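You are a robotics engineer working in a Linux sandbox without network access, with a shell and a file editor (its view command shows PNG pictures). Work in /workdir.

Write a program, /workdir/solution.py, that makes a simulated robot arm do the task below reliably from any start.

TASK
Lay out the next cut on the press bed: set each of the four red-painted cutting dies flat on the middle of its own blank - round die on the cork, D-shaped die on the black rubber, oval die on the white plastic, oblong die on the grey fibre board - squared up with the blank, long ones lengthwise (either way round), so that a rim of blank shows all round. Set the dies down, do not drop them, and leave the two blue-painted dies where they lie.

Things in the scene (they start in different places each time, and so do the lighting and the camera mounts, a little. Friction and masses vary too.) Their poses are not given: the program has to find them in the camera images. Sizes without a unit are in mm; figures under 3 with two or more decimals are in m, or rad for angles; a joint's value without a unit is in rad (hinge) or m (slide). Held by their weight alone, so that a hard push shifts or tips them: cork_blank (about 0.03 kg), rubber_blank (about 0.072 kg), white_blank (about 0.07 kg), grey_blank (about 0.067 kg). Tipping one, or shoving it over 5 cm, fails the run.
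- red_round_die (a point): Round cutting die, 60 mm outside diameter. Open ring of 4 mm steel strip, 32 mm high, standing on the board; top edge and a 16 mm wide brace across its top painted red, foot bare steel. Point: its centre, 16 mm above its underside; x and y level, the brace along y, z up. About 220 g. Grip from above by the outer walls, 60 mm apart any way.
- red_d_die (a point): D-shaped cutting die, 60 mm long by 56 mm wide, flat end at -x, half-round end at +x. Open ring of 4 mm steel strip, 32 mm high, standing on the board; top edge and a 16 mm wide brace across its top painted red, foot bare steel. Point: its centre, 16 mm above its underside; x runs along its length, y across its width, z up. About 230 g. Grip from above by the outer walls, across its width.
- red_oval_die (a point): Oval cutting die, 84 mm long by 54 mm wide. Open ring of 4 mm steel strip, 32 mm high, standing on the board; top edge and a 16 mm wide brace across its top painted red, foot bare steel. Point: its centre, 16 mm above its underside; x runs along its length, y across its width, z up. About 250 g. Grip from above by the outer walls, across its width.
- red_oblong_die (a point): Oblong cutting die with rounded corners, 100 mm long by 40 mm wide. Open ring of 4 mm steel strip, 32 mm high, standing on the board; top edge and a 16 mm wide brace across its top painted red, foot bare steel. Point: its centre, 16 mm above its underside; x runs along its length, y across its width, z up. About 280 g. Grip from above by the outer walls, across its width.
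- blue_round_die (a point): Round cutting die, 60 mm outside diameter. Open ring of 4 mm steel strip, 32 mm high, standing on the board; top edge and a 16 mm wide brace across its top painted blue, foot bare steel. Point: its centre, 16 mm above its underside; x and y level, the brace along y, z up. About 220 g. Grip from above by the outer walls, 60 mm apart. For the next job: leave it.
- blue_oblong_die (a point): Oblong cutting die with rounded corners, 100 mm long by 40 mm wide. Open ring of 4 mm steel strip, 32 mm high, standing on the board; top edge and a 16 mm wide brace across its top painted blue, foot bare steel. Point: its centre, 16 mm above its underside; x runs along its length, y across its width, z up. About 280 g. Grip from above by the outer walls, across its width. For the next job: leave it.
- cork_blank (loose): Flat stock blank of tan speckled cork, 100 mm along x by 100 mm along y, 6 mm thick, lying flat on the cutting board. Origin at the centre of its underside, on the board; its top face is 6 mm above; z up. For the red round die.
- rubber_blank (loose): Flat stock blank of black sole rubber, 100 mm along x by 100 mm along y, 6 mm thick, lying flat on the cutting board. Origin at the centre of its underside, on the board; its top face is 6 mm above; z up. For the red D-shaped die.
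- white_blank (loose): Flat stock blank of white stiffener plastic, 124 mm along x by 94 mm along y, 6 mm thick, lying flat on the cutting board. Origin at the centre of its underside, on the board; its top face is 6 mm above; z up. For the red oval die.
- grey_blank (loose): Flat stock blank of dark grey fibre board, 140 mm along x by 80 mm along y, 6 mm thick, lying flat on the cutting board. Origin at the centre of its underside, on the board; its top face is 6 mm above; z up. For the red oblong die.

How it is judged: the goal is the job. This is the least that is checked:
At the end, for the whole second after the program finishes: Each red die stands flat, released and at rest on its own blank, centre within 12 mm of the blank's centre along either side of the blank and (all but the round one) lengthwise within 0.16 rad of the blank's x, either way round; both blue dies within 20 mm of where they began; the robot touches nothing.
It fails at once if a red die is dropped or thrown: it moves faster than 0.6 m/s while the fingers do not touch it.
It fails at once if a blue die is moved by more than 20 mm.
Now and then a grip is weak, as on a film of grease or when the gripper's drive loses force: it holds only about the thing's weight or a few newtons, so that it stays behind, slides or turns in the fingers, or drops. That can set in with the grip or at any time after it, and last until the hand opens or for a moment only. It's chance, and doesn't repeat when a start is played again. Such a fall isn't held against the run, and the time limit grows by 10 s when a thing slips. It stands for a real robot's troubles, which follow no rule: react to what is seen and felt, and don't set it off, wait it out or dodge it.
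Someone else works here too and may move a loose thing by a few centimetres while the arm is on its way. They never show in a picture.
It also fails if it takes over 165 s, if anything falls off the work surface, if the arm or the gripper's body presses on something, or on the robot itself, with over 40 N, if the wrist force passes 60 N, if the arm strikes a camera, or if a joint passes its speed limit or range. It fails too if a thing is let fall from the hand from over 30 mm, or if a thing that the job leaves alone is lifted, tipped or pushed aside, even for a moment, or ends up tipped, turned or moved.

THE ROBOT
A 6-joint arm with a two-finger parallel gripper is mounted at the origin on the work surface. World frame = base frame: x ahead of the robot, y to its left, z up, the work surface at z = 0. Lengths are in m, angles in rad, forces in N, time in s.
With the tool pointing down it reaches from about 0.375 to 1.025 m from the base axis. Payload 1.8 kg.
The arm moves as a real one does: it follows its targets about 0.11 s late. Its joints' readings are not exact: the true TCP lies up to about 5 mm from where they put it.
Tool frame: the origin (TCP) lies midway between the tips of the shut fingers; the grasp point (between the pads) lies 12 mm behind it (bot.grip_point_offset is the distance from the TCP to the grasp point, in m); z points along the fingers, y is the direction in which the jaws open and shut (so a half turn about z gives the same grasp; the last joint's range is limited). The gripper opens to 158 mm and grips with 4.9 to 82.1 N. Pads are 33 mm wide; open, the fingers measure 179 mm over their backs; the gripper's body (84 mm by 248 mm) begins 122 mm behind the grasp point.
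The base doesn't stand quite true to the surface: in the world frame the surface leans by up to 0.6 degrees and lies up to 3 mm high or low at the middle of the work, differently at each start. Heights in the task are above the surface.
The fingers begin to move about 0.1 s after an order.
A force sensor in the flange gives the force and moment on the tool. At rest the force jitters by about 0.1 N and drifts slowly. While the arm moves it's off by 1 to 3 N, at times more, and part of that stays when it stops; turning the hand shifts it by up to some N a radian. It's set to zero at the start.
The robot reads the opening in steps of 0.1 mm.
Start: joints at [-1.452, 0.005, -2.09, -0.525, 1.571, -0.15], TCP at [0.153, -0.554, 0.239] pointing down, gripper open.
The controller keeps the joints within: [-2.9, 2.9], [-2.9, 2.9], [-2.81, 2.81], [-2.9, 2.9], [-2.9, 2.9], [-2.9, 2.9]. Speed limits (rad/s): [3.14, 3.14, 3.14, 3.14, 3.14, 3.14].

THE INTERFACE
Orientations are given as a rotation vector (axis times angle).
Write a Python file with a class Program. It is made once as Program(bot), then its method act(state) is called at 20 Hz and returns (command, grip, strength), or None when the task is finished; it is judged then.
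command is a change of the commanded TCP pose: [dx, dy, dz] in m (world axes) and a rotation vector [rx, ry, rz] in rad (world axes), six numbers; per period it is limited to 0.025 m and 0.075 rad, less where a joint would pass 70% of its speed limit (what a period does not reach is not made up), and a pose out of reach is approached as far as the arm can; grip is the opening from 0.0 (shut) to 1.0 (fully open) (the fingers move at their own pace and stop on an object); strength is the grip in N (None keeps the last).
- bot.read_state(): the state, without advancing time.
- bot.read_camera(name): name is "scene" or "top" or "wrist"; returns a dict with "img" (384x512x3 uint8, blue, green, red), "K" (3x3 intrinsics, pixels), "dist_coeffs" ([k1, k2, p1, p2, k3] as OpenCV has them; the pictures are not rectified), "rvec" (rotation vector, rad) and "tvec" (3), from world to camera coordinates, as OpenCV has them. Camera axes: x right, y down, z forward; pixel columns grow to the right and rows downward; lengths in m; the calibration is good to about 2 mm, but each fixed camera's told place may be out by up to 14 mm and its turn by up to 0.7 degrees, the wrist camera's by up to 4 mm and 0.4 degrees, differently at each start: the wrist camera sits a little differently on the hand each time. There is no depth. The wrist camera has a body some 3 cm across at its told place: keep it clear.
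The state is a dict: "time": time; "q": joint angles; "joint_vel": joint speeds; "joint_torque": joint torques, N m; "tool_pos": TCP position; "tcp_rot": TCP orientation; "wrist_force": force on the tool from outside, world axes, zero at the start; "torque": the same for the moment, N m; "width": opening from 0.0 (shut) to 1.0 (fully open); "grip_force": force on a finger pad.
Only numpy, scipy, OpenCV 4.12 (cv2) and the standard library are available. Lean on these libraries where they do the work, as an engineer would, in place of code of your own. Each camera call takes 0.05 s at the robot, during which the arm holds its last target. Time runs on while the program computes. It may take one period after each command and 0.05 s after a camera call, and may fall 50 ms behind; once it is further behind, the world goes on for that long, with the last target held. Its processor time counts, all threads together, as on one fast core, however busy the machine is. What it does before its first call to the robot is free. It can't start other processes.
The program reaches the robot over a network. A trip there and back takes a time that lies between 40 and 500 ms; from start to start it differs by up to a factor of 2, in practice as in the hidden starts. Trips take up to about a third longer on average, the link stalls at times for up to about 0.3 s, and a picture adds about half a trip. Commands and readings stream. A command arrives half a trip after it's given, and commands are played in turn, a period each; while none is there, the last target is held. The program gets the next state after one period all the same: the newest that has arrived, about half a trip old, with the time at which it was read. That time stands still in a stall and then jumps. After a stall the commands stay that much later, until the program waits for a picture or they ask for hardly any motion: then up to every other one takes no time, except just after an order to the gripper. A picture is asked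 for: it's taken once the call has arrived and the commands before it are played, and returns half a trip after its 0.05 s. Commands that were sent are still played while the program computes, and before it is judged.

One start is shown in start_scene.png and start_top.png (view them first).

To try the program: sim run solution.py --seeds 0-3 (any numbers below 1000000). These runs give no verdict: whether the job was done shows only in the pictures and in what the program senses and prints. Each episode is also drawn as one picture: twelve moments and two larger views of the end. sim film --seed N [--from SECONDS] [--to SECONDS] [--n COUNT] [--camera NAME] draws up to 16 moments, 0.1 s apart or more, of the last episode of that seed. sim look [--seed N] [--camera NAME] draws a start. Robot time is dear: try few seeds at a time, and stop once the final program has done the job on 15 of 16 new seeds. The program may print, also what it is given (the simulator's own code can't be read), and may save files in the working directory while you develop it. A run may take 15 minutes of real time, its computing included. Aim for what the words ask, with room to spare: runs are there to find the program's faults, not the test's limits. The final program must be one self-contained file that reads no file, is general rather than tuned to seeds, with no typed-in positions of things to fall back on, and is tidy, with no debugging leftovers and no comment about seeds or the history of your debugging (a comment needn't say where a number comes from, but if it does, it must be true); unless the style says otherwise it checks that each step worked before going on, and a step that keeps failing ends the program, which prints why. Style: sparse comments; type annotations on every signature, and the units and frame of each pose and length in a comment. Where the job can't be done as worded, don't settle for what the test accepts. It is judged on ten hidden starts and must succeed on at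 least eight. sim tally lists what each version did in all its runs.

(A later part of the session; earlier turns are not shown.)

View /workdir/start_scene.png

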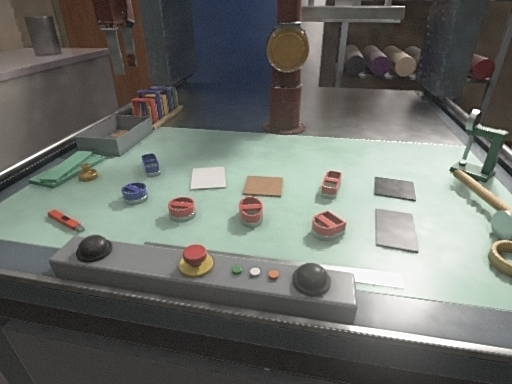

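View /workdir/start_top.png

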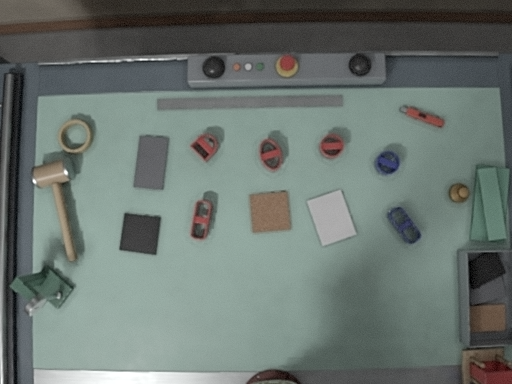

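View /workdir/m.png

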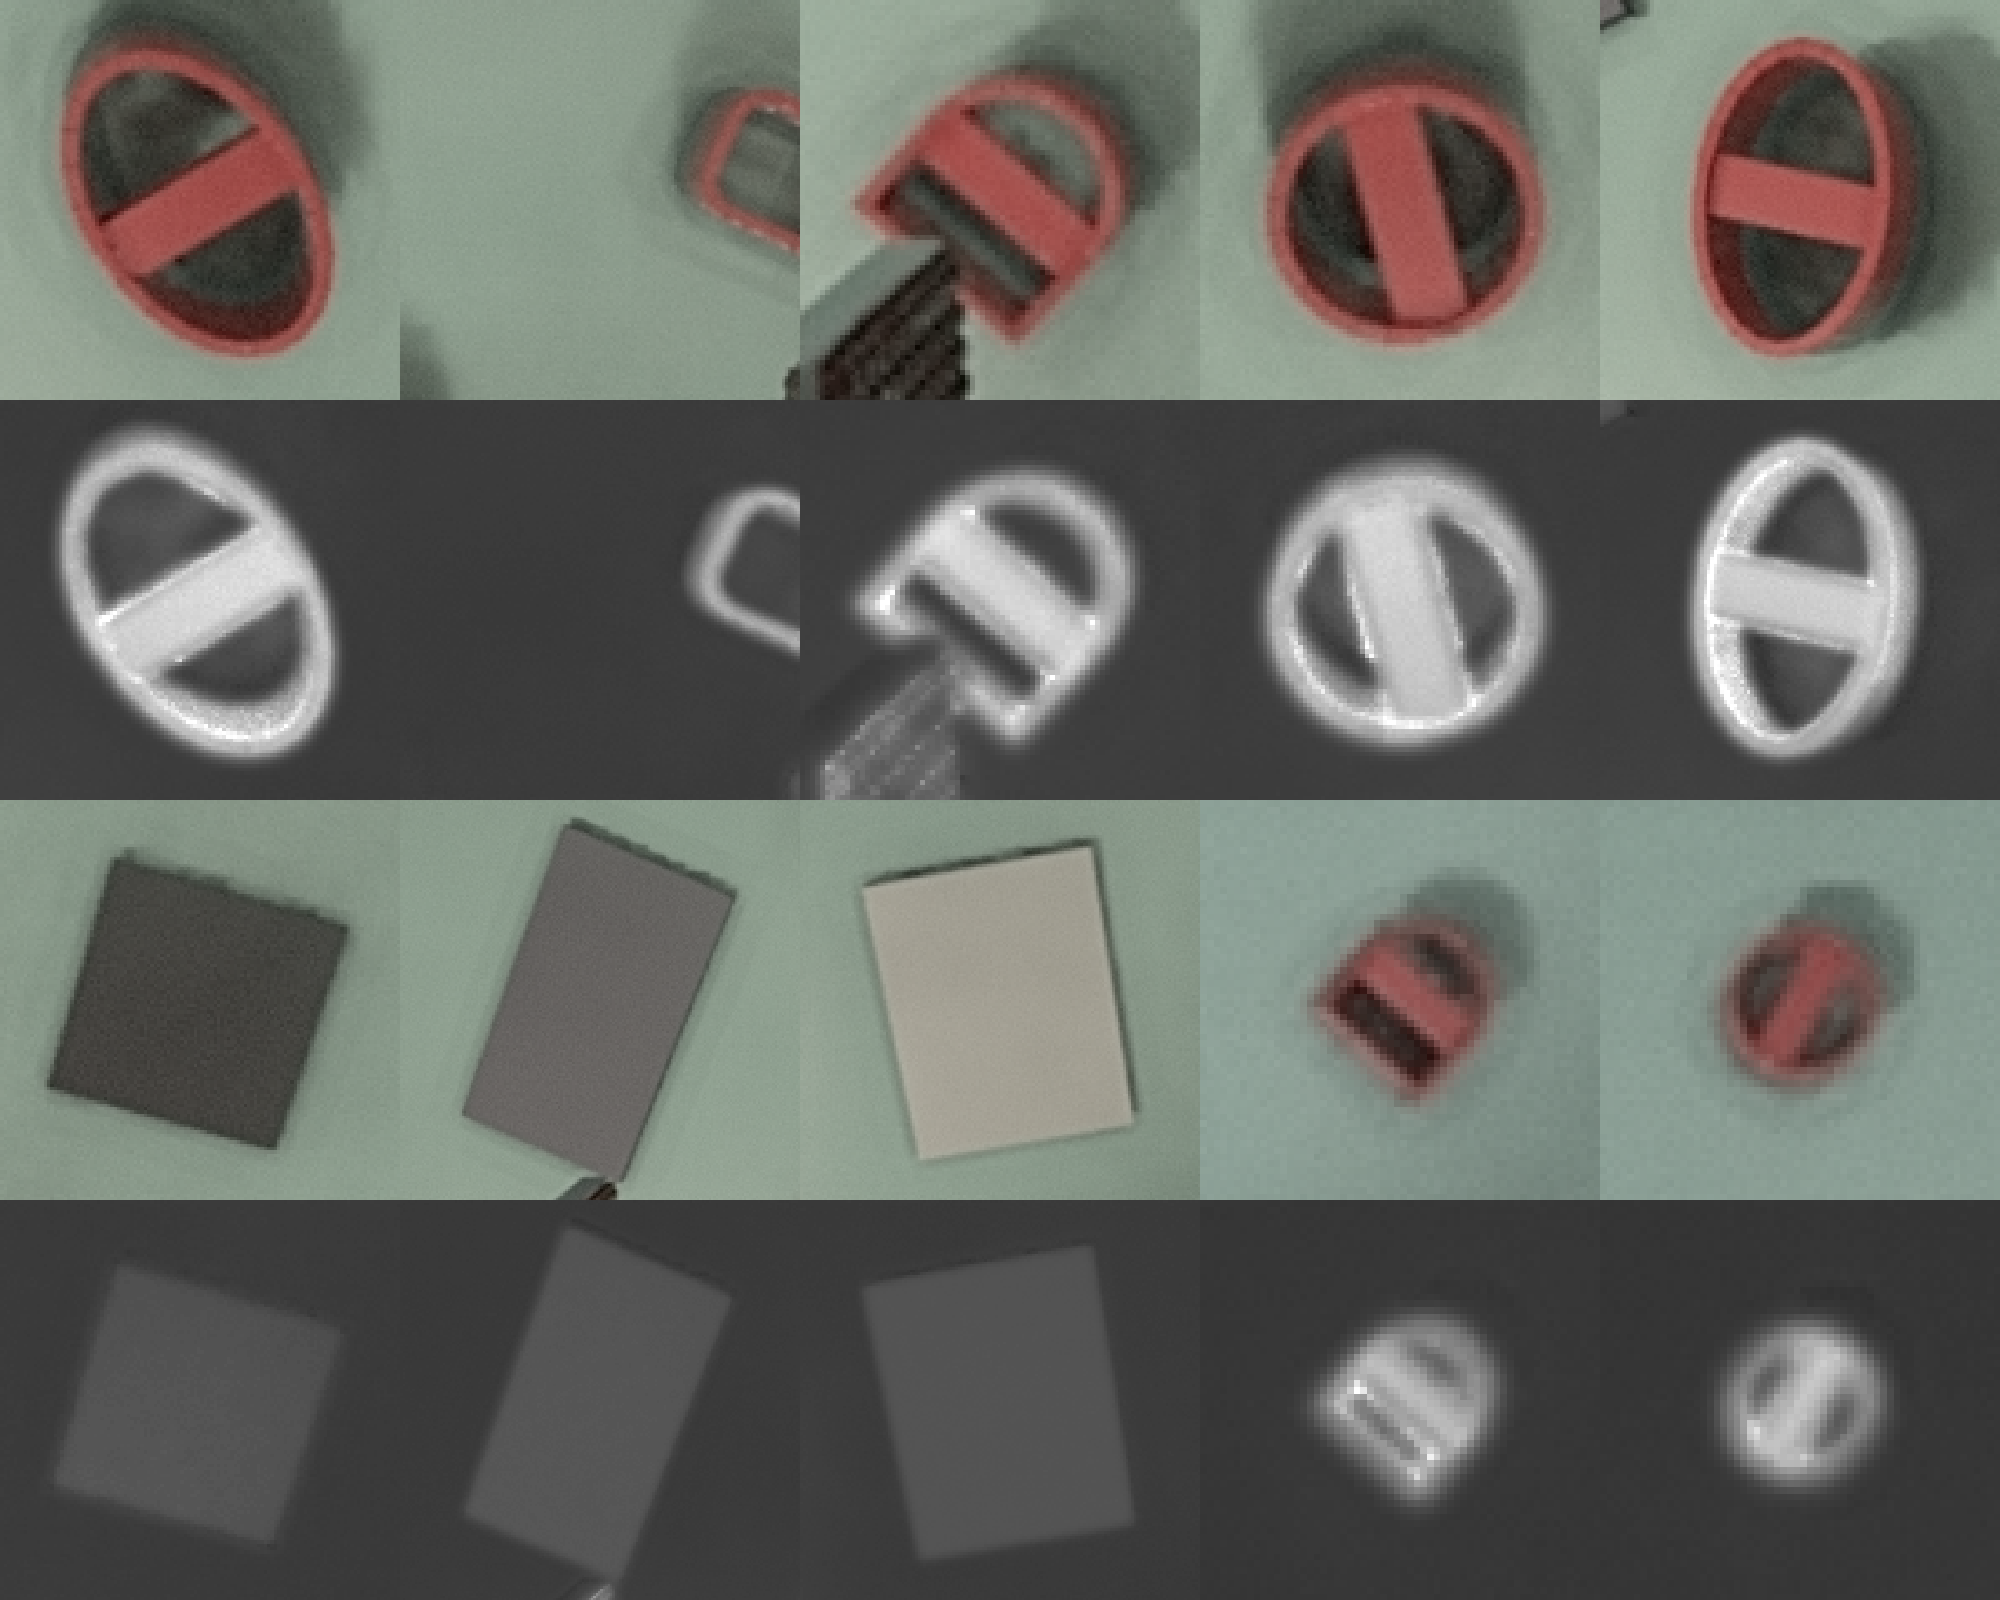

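```bash
cd /workdir; cat > part_vision.py <<'E'
"""Set the four red cutting dies on the middle of their blanks.

Lengths are in m, angles in rad, forces in N and times in s. Poses are in the world
frame unless a comment says otherwise. The pose of a die or blank is that of the centre
of its top face, x along its length and z up.
"""
from collections.abc import Callable, Generator
from dataclasses import dataclass, replace
from functools import lru_cache
from itertools import product
from typing import Any

import cv2
import numpy as np
from scipy.optimize import approx_fprime, least_squares, linear_sum_assignment
from scipy.spatial.transform import Rotation

Array = np.ndarray
State = dict[str, Any]
Action = tuple[Array, float, float]
Steps = Generator[Action, None, Any]


@dataclass(frozen=True)
class Shape:
    name: str
    length: float  # m, along its own x
    width: float  # m, along its own y
    height: float  # m
    is_die: bool


ROUND = Shape("round die", 0.060, 0.060, 0.032, True)
D_SHAPED = Shape("D-shaped die", 0.060, 0.056, 0.032, True)
OVAL = Shape("oval die", 0.084, 0.054, 0.032, True)
OBLONG = Shape("oblong die", 0.100, 0.040, 0.032, True)
CORK = Shape("cork blank", 0.100, 0.100, 0.006, False)
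RUBBER = Shape("rubber blank", 0.100, 0.100, 0.006, False)
WHITE = Shape("white blank", 0.124, 0.094, 0.006, False)
GREY = Shape("grey blank", 0.140, 0.080, 0.006, False)
BLANK_FOR = {ROUND: CORK, D_SHAPED: RUBBER, OVAL: WHITE, OBLONG: GREY}

STRIP = 0.004  # m, wall of a die
BRACE = 0.016  # m, width of the brace
PAINT_DEPTH = 0.012  # m, painted band below a die's top
CORNER = 0.012  # m, corner radius of the oblong die
TEXEL = 0.0005  # m per template pixel
TEMPLATE_HALF = 0.1  # m, half the side of a template
CHROMA_BLUR = 1.3  # pixels


@dataclass(frozen=True)
class Pose:
    pos: Array  # m, in the parent frame
    rot: Rotation  # own axes to parent axes

    def __mul__(self, other: "Pose") -> "Pose":
        return Pose(self.apply(other.pos), self.rot * other.rot)

    def inv(self) -> "Pose":
        return Pose(-self.rot.inv().apply(self.pos), self.rot.inv())

    def apply(self, points: Array) -> Array:
        return self.rot.apply(points) + self.pos

    def at_height(self, z: float) -> "Pose":
        return Pose(np.array([self.pos[0], self.pos[1], z]), self.rot)

    @property
    def yaw(self) -> float:
        x_axis = self.rot.apply([1.0, 0.0, 0.0])
        return float(np.arctan2(x_axis[1], x_axis[0]))


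def level(pos: Array, yaw: float) -> Pose:
    return Pose(np.array(pos, float), Rotation.from_euler("z", yaw))


def wrap(angle: float, period: float) -> float:
    return (angle + period / 2) % period - period / 2


def tool_pose(state: State) -> Pose:
    return Pose(np.array(state["tool_pos"], float), Rotation.from_rotvec(state["tcp_rot"]))


def box(xs: tuple[float, float], ys: tuple[float, float], zs: tuple[float, float]) -> Array:
    return np.array(list(product(xs, ys, zs)))


@lru_cache(maxsize=None)
def footprint(shape: Shape) -> Array:
    """Mask of what lies within the shape's outline; columns run along its x, rows along its y."""
    axis = np.arange(-TEMPLATE_HALF + TEXEL / 2, TEMPLATE_HALF, TEXEL)
    x, y = np.meshgrid(axis, axis)
    a, b = shape.length / 2, shape.width / 2
    if shape in (ROUND, OVAL):
        inside = np.hypot(x / a, y / b) < 1
    elif shape == D_SHAPED:
        inside = (x > -a) & (np.hypot(np.maximum(x - (a - b), 0), y) < b)
    elif shape == OBLONG:
        inside = np.hypot(np.maximum(abs(x) - a + CORNER, 0), np.maximum(abs(y) - b + CORNER, 0)) < CORNER
    else:
        inside = (abs(x) < a) & (abs(y) < b)
    return inside.astype(np.uint8)


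@lru_cache(maxsize=None)
def template(shape: Shape, blur_texels: int, with_brace: bool = True) -> Array:
    """The top face of a shape, blurred as a camera sees it."""
    face = footprint(shape)
    if shape.is_die:
        depth = cv2.distanceTransform(face, cv2.DIST_L2, cv2.DIST_MASK_PRECISE) * TEXEL
        x = (np.arange(face.shape[1]) + 0.5) * TEXEL - TEMPLATE_HALF
        face = face & ((depth <= STRIP + TEXEL / 2) | (with_brace & (abs(x) < BRACE / 2)))
    return cv2.GaussianBlur(face.astype(np.float32), (0, 0), blur_texels)


def lookup(image: Array, x: Array, y: Array) -> Array:
    """Sample a template at x, y (m, in the shape's frame)."""
    u, v = (((c + TEMPLATE_HALF) / TEXEL - 0.5).astype(np.float32) for c in (x, y))
    return cv2.remap(image, u, v, cv2.INTER_LINEAR)


@dataclass(frozen=True)
class Sighting:
    pose: Pose
    score: float  # share of the picture's variance that the model explains


class View:
    """One picture, its calibration and the colour signals taken from it."""

    def __init__(self, shot: dict[str, Any]) -> None:
        self.K = np.array(shot["K"], float)
        self.dist = np.array(shot["dist_coeffs"], float)
        self.camera = Pose(np.ravel(shot["tvec"]), Rotation.from_rotvec(np.ravel(shot["rvec"]))).inv()
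        self.bgr = shot["img"].astype(np.float32)
        b, g, r = cv2.split(self.bgr)
        self.red = np.maximum(np.minimum(r - g, r - 2 * g + b), 0)
        b, g, r = cv2.split(cv2.GaussianBlur(self.bgr, (0, 0), 0.8) + 4)
        self.redness = (r - np.maximum(g, b)) / r
        self.blueness = (b - np.maximum(g, r)) / b
        # About 0 on the green board and 1 on any of the blanks, in light or shade.
        tint = (r + b - 2 * g) / (r + b + 2 * g)
        board = float(np.percentile(tint[g > 70], 25))
        self.stock = np.clip((tint - board) / 0.065, -0.5, 1.5)
        self.painted = cv2.dilate((tint > board + 0.17).astype(np.uint8), np.ones((5, 5), np.uint8))
        self.clear = np.ones(g.shape, np.uint8)

    def project(self, points: Array) -> Array:
        local = self.camera.inv().apply(points)
        xy = local[:, :2] / local[:, 2:]
        r2 = np.minimum((xy**2).sum(axis=1, keepdims=True), 1.5)
        xy = xy * (1 + self.dist[0] * r2 + self.dist[1] * r2**2)
        return xy @ self.K[:2, :2].T + self.K[:2, 2]

    def rays(self, u: Array, v: Array) -> Array:
        pixels = np.stack([u, v], axis=-1).reshape(-1, 1, 2).astype(np.float64)
        xy = cv2.undistortPoints(pixels, self.K, self.dist).reshape(-1, 2)
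        return self.camera.rot.apply(np.c_[xy, np.ones(len(xy))]).reshape(*u.shape, 3)

    def silhouette(self, corners: Array) -> Array:
        mask = np.zeros_like(self.clear)
        return cv2.fillConvexPoly(mask, cv2.convexHull(self.project(corners).round().astype(np.int32)), 1)

    def hide_hand(self, tool: Pose, opening: float) -> None:
        # The boxes are in m in the tool frame.
        for side in (-1, 1):
            ys = (side * (opening / 2 - 0.002), side * (opening / 2 + 0.017))
            self.clear &= 1 - self.silhouette(tool.apply(box((-0.023, 0.023), ys, (-0.12, 0.003))))
        self.clear &= 1 - self.silhouette(tool.apply(box((0.0, 0.047), (-0.09, 0.09), (-0.135, -0.13))))

    def usable(self, shape: Shape, cover: tuple[Shape, Pose] | None) -> Array:
        """Pixels that can show the shape, given a die that may cover part of it."""
        if shape.is_die:
            return self.clear
        mask = self.clear & (1 - self.painted)
        if cover:
            die, pose = cover
            contours, _ = cv2.findContours(footprint(die), cv2.RETR_EXTERNAL, cv2.CHAIN_APPROX_SIMPLE)
            rim = (contours[0][:, 0] * TEXEL - TEMPLATE_HALF) * 1.08
            solid = np.vstack([np.c_[rim, np.full(len(rim), z)] for z in (0.0, -die.height)])
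            mask &= 1 - self.silhouette(pose.apply(solid))
        return mask

    def plan_view(self, images: list[Array], xs: Array, ys: Array, z: float) -> list[Array]:
        """Resample images on the level plane at height z; columns follow xs and rows ys (m, world)."""
        x, y = np.meshgrid(xs, ys)
        uv = self.project(np.c_[x.ravel(), y.ravel(), np.full(x.size, z)])
        uv = uv.reshape(*x.shape, 2).astype(np.float32)
        return [cv2.remap(image.astype(np.float32), uv, None, cv2.INTER_LINEAR) for image in images]

    def search(self, shape: Shape, near: Array, reach: float, usable: Array) -> Pose:
        """Coarse pose of a shape that lies within reach (m) of near, at near's height."""
        cell = 0.002  # m
        half = int((np.hypot(shape.length, shape.width) / 2 + 0.01) / cell)
        span = half + int(reach / cell)
        axis = np.arange(-span, span + 1) * cell
        signal = self.red if shape.is_die else np.clip(2 * self.stock - 1, -1, 1)
        plan, = self.plan_view([signal * usable], near[0] + axis, near[1] + axis, near[2])
        x, y = np.meshgrid(*[np.arange(-half, half + 1) * cell] * 2)
        if shape.is_die:
            pattern = template(shape, 4)
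            period = 2 * np.pi if shape == D_SHAPED else np.pi
        else:
            pattern = template(shape, 3) - template(shape, 14)
            period = np.pi / 2 if shape.length == shape.width else np.pi
        best = (-np.inf, (0, 0), 0.0)
        for yaw in np.arange(-period / 2, period / 2, np.pi / 20):
            c, s = np.cos(yaw), np.sin(yaw)
            turned = lookup(pattern, c * x + s * y, c * y - s * x)
            method = cv2.TM_CCOEFF if shape.is_die else cv2.TM_CCORR
            _, peak, _, where = cv2.minMaxLoc(cv2.matchTemplate(plan, turned, method))
            best = max(best, (peak, where, yaw))
        _, (col, row), yaw = best
        return level(near + [axis[col + half], axis[row + half], 0.0], yaw)

    def refine(self, shape: Shape, start: Pose, usable: Array, free: list[int]) -> Sighting:
        """Fit the shape's look to the picture; free picks from x, y, z, roll, pitch and yaw."""
        a, b = shape.length / 2 + 0.012, shape.width / 2 + 0.012
        region = self.silhouette(start.apply(box((-a, a), (-b, b), (-0.006, 0.0))))
        left, top, w, h = cv2.boundingRect(region)
        stride = max(1, round(np.sqrt(w * h / 4000)))
        window = np.s_[top:top + h:stride, left:left + w:stride]
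        keep = (region & usable)[window] > 0
        if keep.sum() < max(100, 0.15 * region[window].sum()):
            return Sighting(start, 0.0)
        v, u = np.mgrid[window]
        rays = self.rays(u, v)
        seen = (self.red if shape.is_die else self.stock)[window][keep]
        seen = seen / (seen.std() + 1e-6)
        pixel = np.linalg.norm(self.camera.pos - start.pos) / self.K[0, 0]  # m
        blur = max(1, round(CHROMA_BLUR * pixel / TEXEL))
        backdrop = [np.ones(len(seen)), (u[keep] - left) / w, (v[keep] - top) / h]
        units = np.array([0.001] * 3 + [0.02] * 3)

        def posed(values: Array) -> Pose:
            change = np.zeros(6)
            change[free] = values * units[free]
            return start * Pose(change[:3], Rotation.from_rotvec(change[3:]))

        def residual(values: Array) -> Array:
            pose = posed(values)
            eye = pose.inv().apply(self.camera.pos)
            local = rays @ pose.rot.as_matrix()
            slope_x, slope_y = local[..., 0] / local[..., 2], local[..., 1] / local[..., 2]

            def layer(image: Array, depth: float) -> Array:
                drop = eye[2] + depth
                return lookup(image, eye[0] - drop * slope_x, eye[1] - drop * slope_y)[keep]

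            face = layer(template(shape, blur), 0.0)
            parts = [face]
            if shape.is_die:
                ring = template(shape, blur, False)
                wall = np.max([layer(ring, k * PAINT_DEPTH) for k in (0.33, 0.67, 1.0)], axis=0)
                parts.append(np.maximum(wall - face, 0))
            basis = np.array(parts + backdrop)
            gains = np.linalg.solve(basis @ basis.T + 1e-6 * np.eye(len(basis)), basis @ seen)
            gains[0] = max(gains[0], 0.0)
            return gains @ basis - seen

        fit = least_squares(residual, np.zeros(len(free)), lambda p: approx_fprime(p, residual, 0.2),
                            loss="soft_l1", f_scale=0.3, ftol=1e-3, max_nfev=15)
        return Sighting(posed(fit.x), float(1 - np.mean(fit.fun**2)))

    def find(self, shape: Shape, near: Array, reach: float, free: list[int],
             cover: tuple[Shape, Pose] | None = None) -> Sighting:
        usable = self.usable(shape, cover)
        return self.refine(shape, self.search(shape, near, reach, usable), usable, free)


FLAT = [0, 1, 5]
FLAT_ANY_HEIGHT = [0, 1, 2, 5]
TILTED = [0, 1, 2, 3, 4, 5]
E
cat > viz.py <<'E'
import cv2,numpy as np
def draw(m,im,view,shape,pose,col=(0,255,255),sc=1):
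    t=(m.template(shape,1)>.5).astype(np.uint8)
    for c in cv2.findContours(t,cv2.RETR_LIST,cv2.CHAIN_APPROX_NONE)[0]:
        p=(c[::4,0]+.5)*m.TEXEL-m.TEMPLATE_HALF
        uv=(view.project(pose.apply(np.c_[p,np.zeros(len(p))]))+.5)*sc-.5
        cv2.polylines(im,[(uv*16).astype(np.int32)],True,col,1,cv2.LINE_AA,4)
E
cat > t1.py <<'E'
import pickle,time,cv2,numpy as np,part_vision as m,viz
np.set_printoptions(precision=4,suppress=True,linewidth=200)
log,p=pickle.load(open('d/probe.pkl','rb'))
top=m.View(p[0][1])
def g(u,v,z):
    r=top.rays(np.array([u]),np.array([v]))[0]; return top.camera.pos+r*(z-top.camera.pos[2])/r[2]
px={m.ROUND:(325,140),m.D_SHAPED:(330,215),m.OVAL:(197,146),m.OBLONG:(388,153),m.CORK:(198,217),m.RUBBER:(386,220),m.WHITE:(273,213),m.GREY:(144,167)}
P={}
for s,uv in px.items():
    t=time.process_time();f=top.find(s,g(*uv,s.height),.02,m.FLAT);P[s]=f.pose
    print(s.name,f.pose.pos,round(f.pose.yaw,3),round(f.score,3),round(time.process_time()-t,3),[round(top.find(o,g(*uv,s.height),.02,m.FLAT).score,3) for o in px if o.is_die==s.is_die])
ims=[]
V=[]
for n,c,st in p[3:11]:
    v=m.View(c); v.hide_hand(m.tool_pose(st),st['width']*.158); im=c['img'].copy(); im[v.clear==0]//=2; V.append((v,cv2.resize(im,None,fx=2,fy=2)))
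for s in px:
  for i,(v,im) in enumerate(V):
    uv=v.project(P[s].pos[None])[0]
    if 30<uv[0]<480 and 20<uv[1]<320:
        t=time.process_time();f=v.find(s,P[s].pos,.06,m.FLAT_ANY_HEIGHT);t=time.process_time()-t
        x=''
        if s.is_die:
            f2=v.refine(s,f.pose,v.clear,m.TILTED);x=(f2.pose.pos,f2.pose.rot.as_euler('xyz'),[round(v.find(o,P[s].pos,.02,m.FLAT).score,3) for o in px if o.is_die])
        print(s.name,i,f.pose.pos,round(f.pose.yaw,3),round(f.score,3),round(t,3),x); viz.draw(m,im,v,s,f.pose,sc=2)
cv2.imwrite('m.png',np.vstack([np.hstack([V[i][1] for i in r]) for r in ((0,3),(5,7))]))
E
OMP_NUM_THREADS=1 python3 t1.py
```

View /workdir/m.png

```text
round die [ 0.6541 -0.1403  0.032 ] 1.013 0.901 0.125 [0.901, 0.806, 0.724, 0.469]
D-shaped die [ 0.46   -0.1524  0.032 ] -0.738 0.884 0.057 [0.874, 0.884, 0.717, 0.507]
oval die [0.6449 0.1975 0.032 ] 0.556 0.883 0.048 [0.73, 0.728, 0.883, 0.589]
oblong die [ 0.6162 -0.3111  0.032 ] 0.372 0.873 0.051 [0.443, 0.47, 0.619, 0.873]
cork blank [0.4601 0.1994 0.006 ] 0.055 0.985 0.052 [0.985, 0.985, 0.693, 0.568]
rubber blank [ 0.4424 -0.3012  0.006 ] -0.262 0.812 0.07 [0.812, 0.812, 0.663, 0.577]
white blank [ 0.4668 -0.0001  0.006 ] 0.179 0.995 0.05 [0.765, 0.765, 0.995, 0.64]
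grey blank [0.5956 0.3438 0.006 ] -0.42 0.944 0.054 [0.562, 0.562, 0.675, 0.944]
round die 0 [ 0.6638 -0.1502  0.0149] 1.015 0.973 0.125 (array([ 0.6649, -0.1485,  0.0087]), array([ 0.0349, -0.0709,  1.0228]), [0.932, 0.763, 0.538, 0.282])
round die 1 [ 0.662  -0.158   0.0164] 1.021 0.96 0.079 (array([ 0.6627, -0.1601,  0.0103]), array([0.0078, 0.0755, 1.0208]), [0.924, 0.733, 0.534, 0.257])
round die 2 [ 0.6618 -0.157   0.0214] 1.03 0.964 0.08 (array([ 0.6622, -0.1577,  0.0198]), array([0.0237, 0.0298, 1.024 ]), [0.93, 0.729, 0.526, 0.248])
round die 6 [ 0.62   -0.1898  0.0579] 0.964 0.139 0.101 (array([ 0.62  , -0.1895,  0.0582]), array([ 0.0081, -0.0159,  0.9657]), [0.0, 0.0, 0.0, 0.055])
round die 7 [ 0.5962 -0.0806  0.0312] 0.815 0.02 0.034 (array([ 0.5964, -0.0802,  0.0313]), array([-0.0166, -0.0054,  0.82  ]), [0.0, 0.0, 0.0, 0.0])
D-shaped die 0 [ 0.463  -0.1639  0.0178] -0.771 0.975 0.114 (array([ 0.4623, -0.1629,  0.0154]), array([-0.084 ,  0.1566, -0.7478]), [0.864, 0.953, 0.682, 0.425])
D-shaped die 1 [ 0.4911 -0.1563  0.0396] 0.458 0.499 0.068 (array([ 0.5018, -0.1384,  0.0745]), array([ 0.6798, -0.4865, -0.2057]), [0.5, 0.501, 0.457, 0.937])
D-shaped die 2 [ 0.4    -0.2124  0.032 ] 2.985 0.0 0.019 (array([ 0.4   , -0.2124,  0.032 ]), array([0.    , 0.    , 2.9845]), [0.0, 0.0, 0.0, 0.0])
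oval die 1 [0.6503 0.1916 0.0149] 0.56 0.968 0.063 (array([0.6505, 0.1927, 0.0112]), array([ 0.037 , -0.0133,  0.5579]), [0.557, 0.533, 0.919, 0.331])
oval die 2 [0.6501 0.1907 0.0193] 0.56 0.973 0.085 (array([0.6502, 0.1916, 0.0174]), array([ 0.0198, -0.0121,  0.5519]), [0.54, 0.511, 0.922, 0.324])
oval die 3 [0.6506 0.1853 0.0184] 0.57 0.974 0.063 (array([0.6505, 0.1853, 0.0169]), array([-0.1495, -0.0173,  0.5711]), [0.555, 0.524, 0.922, 0.346])
oval die 4 [0.6765 0.1872 0.0144] -0.327 0.374 0.095 (array([0.6738, 0.187 , 0.0025]), array([-0.0411,  0.104 , -0.3333]), [0.71, 0.784, 0.44, 0.258])
oval die 5 [0.6989 0.2026 0.0354] 0.018 0.035 0.101 (array([0.7009, 0.2026, 0.0395]), array([-0.001 ,  0.0161,  0.0147]), [0.927, 0.914, 0.99, 0.0])
oval die 6 [0.6469 0.1862 0.0215] 0.554 0.982 0.045 (array([0.6469, 0.1863, 0.0215]), array([0.0011, 0.0051, 0.5573]), [0.554, 0.521, 0.931, 0.331])
oblong die 0 [ 0.6249 -0.3271  0.0177] 0.373 0.959 0.063 (array([ 0.6249, -0.3272,  0.0175]), array([ 0.0017, -0.0118,  0.3746]), [0.338, 0.38, 0.352, 0.91])
oblong die 7 [ 0.6253 -0.3279  0.0228] 0.371 0.97 0.086 (array([ 0.624 , -0.3286,  0.0194]), array([-0.0078,  0.0392,  0.3678]), [0.3, 0.329, 0.305, 0.92])
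cork blank 1 [0.4639 0.1867 0.0035] 0.057 0.988 0.046 
cork blank 2 [0.4694 0.1659 0.0188] 0.062 0.975 0.06 
cork blank 3 [0.4643 0.1858 0.0034] 0.06 0.985 0.048 
rubber blank 0 [ 0.4392 -0.3168 -0.0282] -0.291 0.98 0.049 
rubber blank 1 [ 0.4431 -0.3175  0.0046] -0.278 0.973 0.036 
white blank 0 [ 0.4716 -0.0138  0.0072] 0.175 0.98 0.058 
white blank 1 [ 0.471  -0.0136  0.0029] 0.182 0.992 0.054 
white blank 2 [ 0.4709 -0.0138  0.0026] 0.181 0.987 0.062 
white blank 3 [ 0.4707 -0.0357 -0.0553] -1.392 0.986 0.082 
grey blank 3 [ 0.5994  0.332  -0.003 ] -0.415 0.992 0.063 
grey blank 4 [0.6365 0.3716 0.0062] -1.266 0.262 0.071 
grey blank 5 [0.6496 0.3518 0.006 ] -1.257 0.0 0.036
```

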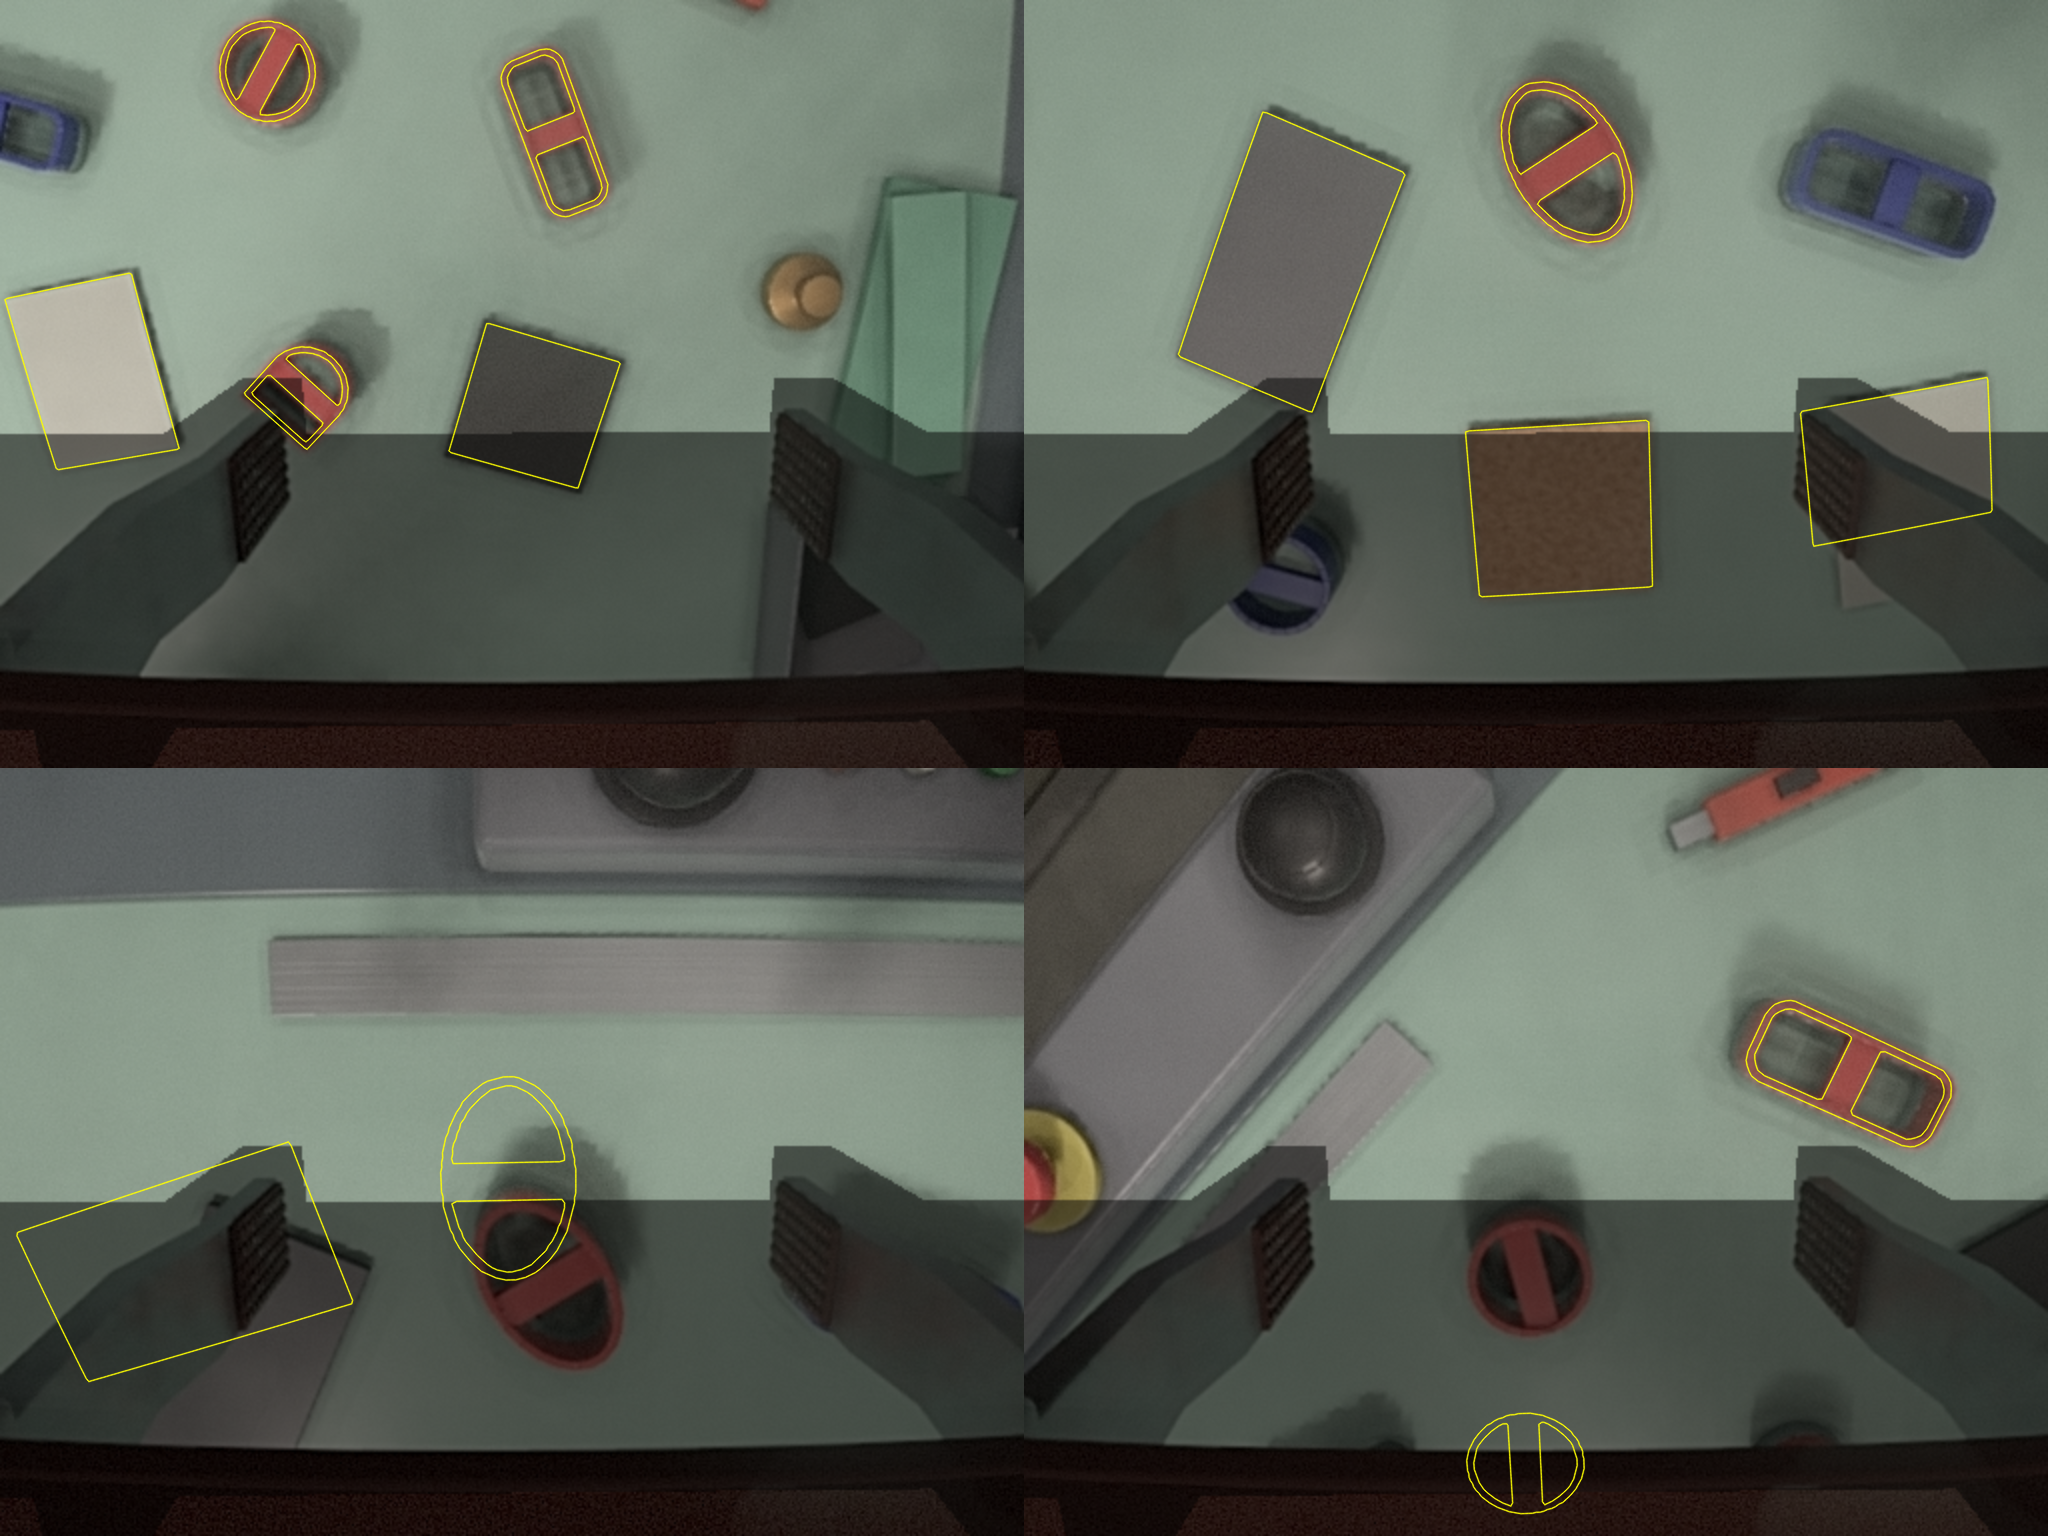

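```bash
cd /workdir; python3 - <<'E'
s=open('part_vision.py').read()
s=s.replace("box((0.0, 0.047), (-0.09, 0.09), (-0.135, -0.13))","box((-0.04, 0.014), (-0.12, 0.12), (-0.135, -0.134))")
s=s.replace("self.red = np.maximum(np.minimum(r - g, r - 2 * g + b), 0)","self.red = np.minimum(r - g, r - 2 * g + b + 20)")
s=s.replace("""def template(shape: Shape, blur_texels: int, with_brace: bool = True) -> Array:
    \"\"\"The top face of a shape, blurred as a camera sees it.\"\"\"
    face = footprint(shape)
    if shape.is_die:""","""def template(shape: Shape, blur_texels: int, part: str = "face") -> Array:
    \"\"\"A shape's top "face", its "ring" alone or its "solid" outline, blurred as a camera sees it.\"\"\"
    face = footprint(shape)
    if shape.is_die and part != "solid":""").replace("(with_brace & ",'((part == "face") & ').replace("template(shape, blur, False)",'template(shape, blur, "ring")')
s=s.replace("parts.append(np.maximum(wall - face, 0))",'parts += [np.maximum(wall - face, 0), layer(template(shape, blur, "solid"), 0.0)]')
open('part_vision.py','w').write(s)
E
for b in 1.0 1.3 1.6; do sed -i "s/^CHROMA_BLUR = [0-9.]*/CHROMA_BLUR = $b/" part_vision.py; echo $b; OMP_NUM_THREADS=1 python3 t1.py | cut -c1-170; done
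```

```text
1.0
round die [ 0.6548 -0.1409  0.032 ] 1.025 0.939 0.102 [0.939, 0.864, 0.714, 0.316]
D-shaped die [ 0.4602 -0.1529  0.032 ] -0.744 0.946 0.062 [0.882, 0.946, 0.78, 0.4]
oval die [0.645  0.1979 0.032 ] 0.556 0.932 0.053 [0.684, 0.682, 0.932, 0.561]
oblong die [ 0.6167 -0.3117  0.032 ] 0.364 0.889 0.054 [0.454, 0.481, 0.626, 0.889]
cork blank [0.4601 0.1995 0.006 ] 0.055 0.967 0.051 [0.967, 0.967, 0.673, 0.553]
rubber blank [ 0.439  -0.3026  0.006 ] -0.276 0.773 0.055 [0.773, 0.773, 0.649, 0.568]
white blank [ 0.4668 -0.0001  0.006 ] 0.179 0.986 0.047 [0.743, 0.743, 0.986, 0.62]
grey blank [0.5955 0.3439 0.006 ] -0.421 0.932 0.057 [0.553, 0.553, 0.664, 0.932]
round die 0 [ 0.661  -0.1544  0.0294] 1.013 0.973 0.097 (array([ 0.6616, -0.1538,  0.0272]), array([ 0.0477, -0.0225,  1.0297]), [0.972, 0.83, 0.655, 0.289])
round die 1 [ 0.6606 -0.152   0.0339] 1.016 0.964 0.051 (array([ 0.6608, -0.1516,  0.0356]), array([0.0682, 0.0164, 1.0087]), [0.965, 0.824, 0.612, 0.23])
round die 2 [ 0.6602 -0.151   0.0345] 1.019 0.941 0.073 (array([ 0.6603, -0.1507,  0.0359]), array([ 0.0349, -0.0013,  1.0173]), [0.944, 0.789, 0.579, 0.202])
round die 6 [ 0.6705 -0.1264  0.0701] 0.797 0.767 0.109 (array([ 0.6749, -0.119 ,  0.0914]), array([-0.0263,  0.6294,  0.305 ]), [0.788, 0.571, 0.545, 0.551])
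round die 7 [ 0.6644 -0.1542  0.0291] 1.014 0.966 0.052 (array([ 0.6644, -0.1542,  0.0291]), array([-0.    ,  0.    ,  1.0137]), [0.964, 0.793, 0.56, 0.214])
D-shaped die 0 [ 0.4662 -0.1676  0.0322] -0.767 0.966 0.059 (array([ 0.4667, -0.1677,  0.0327]), array([-0.0937, -0.0412, -0.7533]), [0.889, 0.966, 0.769, 0.513])
D-shaped die 1 [ 0.4681 -0.1643  0.0383] -0.744 0.956 0.113 (array([ 0.4687, -0.1636,  0.0405]), array([ 0.018 , -0.0606, -0.7418]), [0.808, 0.958, 0.681, 0.528])
D-shaped die 2 [ 0.4558 -0.1435  0.0342] 2.39 0.571 0.05 (array([ 0.4415, -0.154 ,  0.0105]), array([0.6338, 0.3999, 2.7124]), [0.592, 0.57, 0.539, 0.494])
oval die 1 [0.6495 0.1872 0.027 ] 0.563 0.964 0.061 (array([0.6495, 0.1873, 0.0268]), array([-0.002 ,  0.0034,  0.5633]), [0.552, 0.531, 0.962, 0.333])
oval die 2 [0.6495 0.1872 0.027 ] 0.563 0.947 0.069 (array([0.6496, 0.1873, 0.0268]), array([-0.0032,  0.0054,  0.5618]), [0.502, 0.478, 0.943, 0.304])
oval die 3 [0.65   0.1857 0.0276] 0.571 0.961 0.077 (array([0.6502, 0.1854, 0.0289]), array([0.1179, 0.0115, 0.5692]), [0.525, 0.493, 0.954, 0.305])
oval die 4 [0.6507 0.1858 0.0295] 0.561 0.953 0.082 (array([0.6507, 0.1861, 0.0295]), array([-0.055 ,  0.0221,  0.56  ]), [0.501, 0.47, 0.951, 0.314])
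oval die 5 [0.6508 0.1856 0.0288] 0.562 0.964 0.108 (array([0.6508, 0.1858, 0.0291]), array([-0.0336,  0.0076,  0.5603]), [0.483, 0.45, 0.958, 0.286])
oval die 6 [0.6485 0.1841 0.0279] 0.553 0.961 0.061 (array([0.6484, 0.1843, 0.0275]), array([-0.007 ,  0.0123,  0.5612]), [0.516, 0.494, 0.955, 0.294])
oblong die 0 [ 0.6238 -0.3265  0.0299] 0.375 0.919 0.089 (array([ 0.6241, -0.3268,  0.0304]), array([0.1102, 0.0387, 0.3703]), [0.319, 0.335, 0.327, 0.917])
oblong die 7 [ 0.6282 -0.3262  0.0308] 0.372 0.941 0.115 (array([ 0.629 , -0.3261,  0.0329]), array([ 0.0869, -0.0251,  0.3736]), [0.359, 0.484, 0.282, 0.938])
cork blank 1 [0.4639 0.1868 0.0036] 0.05 0.978 0.052 
cork blank 2 [0.4636 0.188  0.0018] 0.061 0.976 0.064 
cork blank 3 [0.4649 0.1857 0.0055] 0.06 0.981 0.054 
rubber blank 0 [ 0.4397 -0.3165 -0.0235] -0.285 0.97 0.069 
rubber blank 1 [ 0.403  -0.2586  0.006 ] 0.628 0.0 0.024 
white blank 0 [ 0.4716 -0.0135  0.0067] 0.175 0.983 0.06 
white blank 1 [ 0.4713 -0.0135  0.0047] 0.181 0.993 0.071 
white blank 2 [ 0.4715 -0.0137  0.0053] 0.182 0.99 0.07 
white blank 3 [ 0.4708 -0.0364 -0.0558] -1.395 0.984 0.088 
grey blank 3 [ 0.5996  0.3321 -0.0033] -0.414 0.985 0.074 
grey blank 4 [0.6013 0.3302 0.0064] -0.409 0.97 0.088 
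grey blank 5 [0.6167 0.3228 0.0431] -0.416 0.992 0.093 
1.3
round die [ 0.655 -0.141  0.032] 1.025 0.972 0.115 [0.972, 0.905, 0.761, 0.366]
D-shaped die [ 0.46   -0.1529  0.032 ] -0.743 0.979 0.078 [0.918, 0.979, 0.822, 0.454]
oval die [0.6451 0.1978 0.032 ] 0.555 0.973 0.069 [0.737, 0.742, 0.973, 0.618]
oblong die [ 0.617  -0.3123  0.032 ] 0.365 0.937 0.071 [0.483, 0.517, 0.669, 0.937]
cork blank [0.4601 0.1994 0.006 ] 0.055 0.985 0.058 [0.985, 0.985, 0.693, 0.568]
rubber blank [ 0.4424 -0.3012  0.006 ] -0.262 0.812 0.086 [0.812, 0.812, 0.663, 0.577]
white blank [ 0.4668 -0.0001  0.006 ] 0.179 0.995 0.061 [0.765, 0.765, 0.995, 0.64]
grey blank [0.5956 0.3438 0.006 ] -0.42 0.944 0.066 [0.562, 0.562, 0.675, 0.944]
round die 0 [ 0.661  -0.1544  0.0294] 1.012 0.972 0.091 (array([ 0.6615, -0.1538,  0.0273]), array([ 0.0402, -0.0201,  1.0269]), [0.972, 0.83, 0.653, 0.29])
round die 1 [ 0.6606 -0.1522  0.0333] 1.018 0.964 0.047 (array([ 0.6608, -0.1517,  0.0355]), array([0.0701, 0.0113, 1.0054]), [0.965, 0.824, 0.611, 0.231])
round die 2 [ 0.6605 -0.1519  0.0327] 1.026 0.964 0.054 (array([ 0.6606, -0.1519,  0.033 ]), array([0.0218, 0.0093, 1.0231]), [0.964, 0.816, 0.604, 0.226])
round die 6 [ 0.6673 -0.1365  0.0516] 0.531 0.789 0.096 (array([ 0.6657, -0.138 ,  0.0604]), array([0.1817, 0.0462, 0.6388]), [0.789, 0.582, 0.555, 0.57])
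round die 7 [ 0.6644 -0.1542  0.0292] 1.017 0.966 0.068 (array([ 0.6643, -0.154 ,  0.0282]), array([0.009 , 0.    , 1.0172]), [0.965, 0.793, 0.56, 0.215])
D-shaped die 0 [ 0.4663 -0.1676  0.0321] -0.766 0.967 0.112 (array([ 0.4666, -0.1676,  0.0323]), array([-0.0939, -0.0419, -0.7536]), [0.889, 0.967, 0.769, 0.476])
D-shaped die 1 [ 0.4669 -0.1655  0.0348] -0.746 0.978 0.114 (array([ 0.4671, -0.1652,  0.0358]), array([ 0.0064, -0.0273, -0.7452]), [0.837, 0.978, 0.706, 0.558])
D-shaped die 2 [ 0.4562 -0.1432  0.0351] 2.383 0.596 0.053 (array([ 0.4421, -0.1551,  0.0093]), array([0.6043, 0.0721, 2.4904]), [0.611, 0.594, 0.557, 0.514])
oval die 1 [0.6495 0.1873 0.0268] 0.563 0.964 0.053 (array([0.6496, 0.1874, 0.0267]), array([-0.0014,  0.005 ,  0.5634]), [0.552, 0.53, 0.962, 0.333])
oval die 2 [0.6495 0.1873 0.0265] 0.56 0.97 0.066 (array([0.6495, 0.1873, 0.0265]), array([0.    , 0.0001, 0.5601]), [0.536, 0.513, 0.964, 0.332])
oval die 3 [0.6501 0.1857 0.0267] 0.569 0.984 0.088 (array([0.6502, 0.1855, 0.027 ]), array([0.0634, 0.0028, 0.5684]), [0.562, 0.53, 0.977, 0.341])
oval die 4 [0.6504 0.1857 0.0282] 0.559 0.979 0.089 (array([0.6501, 0.1858, 0.0274]), array([-0.022 ,  0.0258,  0.5634]), [0.537, 0.507, 0.975, 0.344])
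oval die 5 [0.6508 0.1856 0.0291] 0.561 0.964 0.08 (array([0.6509, 0.1858, 0.0292]), array([-0.0435,  0.0094,  0.5596]), [0.483, 0.451, 0.958, 0.287])
oval die 6 [0.6483 0.1843 0.0272] 0.554 0.976 0.051 (array([0.6483, 0.1843, 0.0271]), array([-0.0018,  0.0078,  0.5586]), [0.546, 0.524, 0.969, 0.32])
oblong die 0 [ 0.624  -0.3266  0.0283] 0.374 0.963 0.073 (array([ 0.6241, -0.3268,  0.0302]), array([0.109 , 0.0369, 0.3705]), [0.338, 0.358, 0.352, 0.96])
oblong die 7 [ 0.6274 -0.3267  0.0288] 0.371 0.974 0.082 (array([ 0.6276, -0.3267,  0.0292]), array([ 0.0453, -0.0039,  0.3716]), [0.365, 0.486, 0.308, 0.968])
cork blank 1 [0.4636 0.1871 0.0029] 0.049 0.983 0.06 
cork blank 2 [0.4632 0.1883 0.0011] 0.058 0.984 0.058 
cork blank 3 [0.4645 0.1856 0.0048] 0.06 0.991 0.052 
rubber blank 0 [ 0.4395 -0.3164 -0.0235] -0.286 0.976 0.076 
rubber blank 1 [ 0.4044 -0.2572  0.006 ] 0.628 0.0 0.027 
white blank 0 [ 0.4716 -0.0134  0.0066] 0.174 0.982 0.07 
white blank 1 [ 0.4712 -0.0135  0.0044] 0.18 0.994 0.072 
white blank 2 [ 0.4713 -0.0137  0.0049] 0.181 0.993 0.052 
white blank 3 [ 0.4688 -0.0415 -0.0637] -1.39 0.987 0.064 
grey blank 3 [ 0.5994  0.332  -0.003 ] -0.415 0.992 0.053 
grey blank 4 [0.6005 0.3305 0.0045] -0.408 0.975 0.054 
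grey blank 5 [0.6055 0.3282 0.0154] -0.419 0.992 0.073 
1.6
round die [ 0.655 -0.141  0.032] 1.024 0.98 0.105 [0.98, 0.919, 0.779, 0.388]
D-shaped die [ 0.46   -0.1528  0.032 ] -0.743 0.985 0.071 [0.928, 0.985, 0.838, 0.477]
oval die [0.6451 0.1977 0.032 ] 0.555 0.988 0.086 [0.777, 0.788, 0.988, 0.66]
oblong die [ 0.6172 -0.3128  0.032 ] 0.365 0.945 0.065 [0.504, 0.545, 0.694, 0.945]
cork blank [0.4601 0.1994 0.006 ] 0.055 0.994 0.044 [0.994, 0.994, 0.706, 0.58]
rubber blank [ 0.4437 -0.3003  0.006 ] -0.272 0.847 0.041 [0.847, 0.847, 0.674, 0.583]
white blank [ 0.4668 -0.0001  0.006 ] 0.179 0.997 0.035 [0.773, 0.773, 0.997, 0.649]
grey blank [0.5957 0.3436 0.006 ] -0.421 0.961 0.04 [0.579, 0.579, 0.678, 0.961]
round die 0 [ 0.6612 -0.1541  0.0283] 1.014 0.986 0.077 (array([ 0.6618, -0.1535,  0.0257]), array([ 0.0532, -0.0399,  1.0306]), [0.985, 0.855, 0.677, 0.317])
round die 1 [ 0.6608 -0.1529  0.0316] 1.019 0.978 0.039 (array([ 0.6612, -0.1531,  0.0314]), array([0.0454, 0.0378, 1.0135]), [0.977, 0.846, 0.64, 0.255])
round die 2 [ 0.6605 -0.1518  0.0329] 1.027 0.963 0.06 (array([ 0.6607, -0.1519,  0.0329]), array([0.0317, 0.0152, 1.0206]), [0.964, 0.816, 0.604, 0.225])
round die 6 [ 0.6661 -0.1406  0.0439] 0.516 0.791 0.073 (array([ 0.6643, -0.142 ,  0.053 ]), array([0.1132, 0.0089, 0.6862]), [0.79, 0.577, 0.556, 0.57])
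round die 7 [ 0.6644 -0.1542  0.0288] 1.016 0.983 0.044 (array([ 0.6643, -0.1541,  0.0283]), array([0.0118, 0.0002, 1.0186]), [0.981, 0.819, 0.587, 0.236])
D-shaped die 0 [ 0.4656 -0.1669  0.0294] -0.765 0.985 0.075 (array([ 0.4655, -0.1665,  0.0282]), array([-0.0703,  0.0006, -0.7535]), [0.908, 0.984, 0.797, 0.496])
D-shaped die 1 [ 0.4669 -0.1655  0.0347] -0.746 0.978 0.087 (array([ 0.467 , -0.1653,  0.0355]), array([ 0.0004, -0.031 , -0.7456]), [0.837, 0.978, 0.706, 0.558])
D-shaped die 2 [ 0.4573 -0.1424  0.0379] 2.379 0.619 0.048 (array([ 0.4394, -0.1579,  0.004 ]), array([ 0.5724, -0.0897,  2.3739]), [0.634, 0.614, 0.576, 0.556])
oval die 1 [0.6495 0.1873 0.0265] 0.563 0.981 0.041 (array([0.6497, 0.1875, 0.0259]), array([0.0111, 0.0052, 0.5621]), [0.585, 0.566, 0.978, 0.367])
oval die 2 [0.6495 0.1873 0.0265] 0.561 0.97 0.065 (array([0.6496, 0.1876, 0.0255]), array([0.0176, 0.0003, 0.5615]), [0.536, 0.513, 0.964, 0.329])
oval die 3 [0.6501 0.1857 0.0266] 0.569 0.984 0.065 (array([0.6502, 0.1855, 0.0271]), array([0.0661, 0.0027, 0.568 ]), [0.561, 0.53, 0.977, 0.342])
oval die 4 [0.6504 0.1857 0.0283] 0.559 0.979 0.061 (array([0.6501, 0.1858, 0.0273]), array([-0.0286,  0.0277,  0.563 ]), [0.535, 0.507, 0.975, 0.345])
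oval die 5 [0.6504 0.1855 0.0279] 0.56 0.98 0.081 (array([0.6502, 0.1856, 0.0272]), array([-0.0191,  0.0241,  0.5639]), [0.514, 0.484, 0.974, 0.319])
oval die 6 [0.6483 0.1843 0.0271] 0.553 0.976 0.094 (array([0.6483, 0.1844, 0.0269]), array([-0.0006,  0.0087,  0.5594]), [0.548, 0.523, 0.969, 0.321])
oblong die 0 [ 0.624  -0.3267  0.0278] 0.374 0.986 0.065 (array([ 0.6241, -0.3269,  0.0279]), array([0.0596, 0.0163, 0.3717]), [0.351, 0.379, 0.384, 0.983])
oblong die 7 [ 0.6273 -0.3267  0.0286] 0.371 0.974 0.084 (array([ 0.6275, -0.3268,  0.029 ]), array([ 0.0411, -0.0033,  0.3716]), [0.366, 0.485, 0.303, 0.968])
cork blank 1 [0.4634 0.1874 0.0023] 0.047 0.984 0.044 
cork blank 2 [0.4631 0.1883 0.0013] 0.054 0.986 0.039 
cork blank 3 [0.4643 0.1855 0.0043] 0.059 0.994 0.037 
rubber blank 0 [ 0.4396 -0.3164 -0.0233] -0.286 0.976 0.045 
rubber blank 1 [ 0.4057 -0.2563  0.006 ] 0.628 0.0 0.018 
white blank 0 [ 0.4716 -0.0134  0.0067] 0.174 0.978 0.045 
white blank 1 [ 0.4712 -0.0135  0.0044] 0.18 0.994 0.049 
white blank 2 [ 0.4713 -0.0138  0.0047] 0.181 0.991 0.05 
white blank 3 [ 0.463  -0.0586 -0.0897] -1.389 0.987 0.072 
grey blank 3 [ 0.5994  0.3321 -0.0032] -0.415 0.992 0.055 
grey blank 4 [0.6001 0.3305 0.0039] -0.404 0.976 0.054 
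grey blank 5 [0.614  0.3245 0.0357] -0.425 0.992 0.062
```

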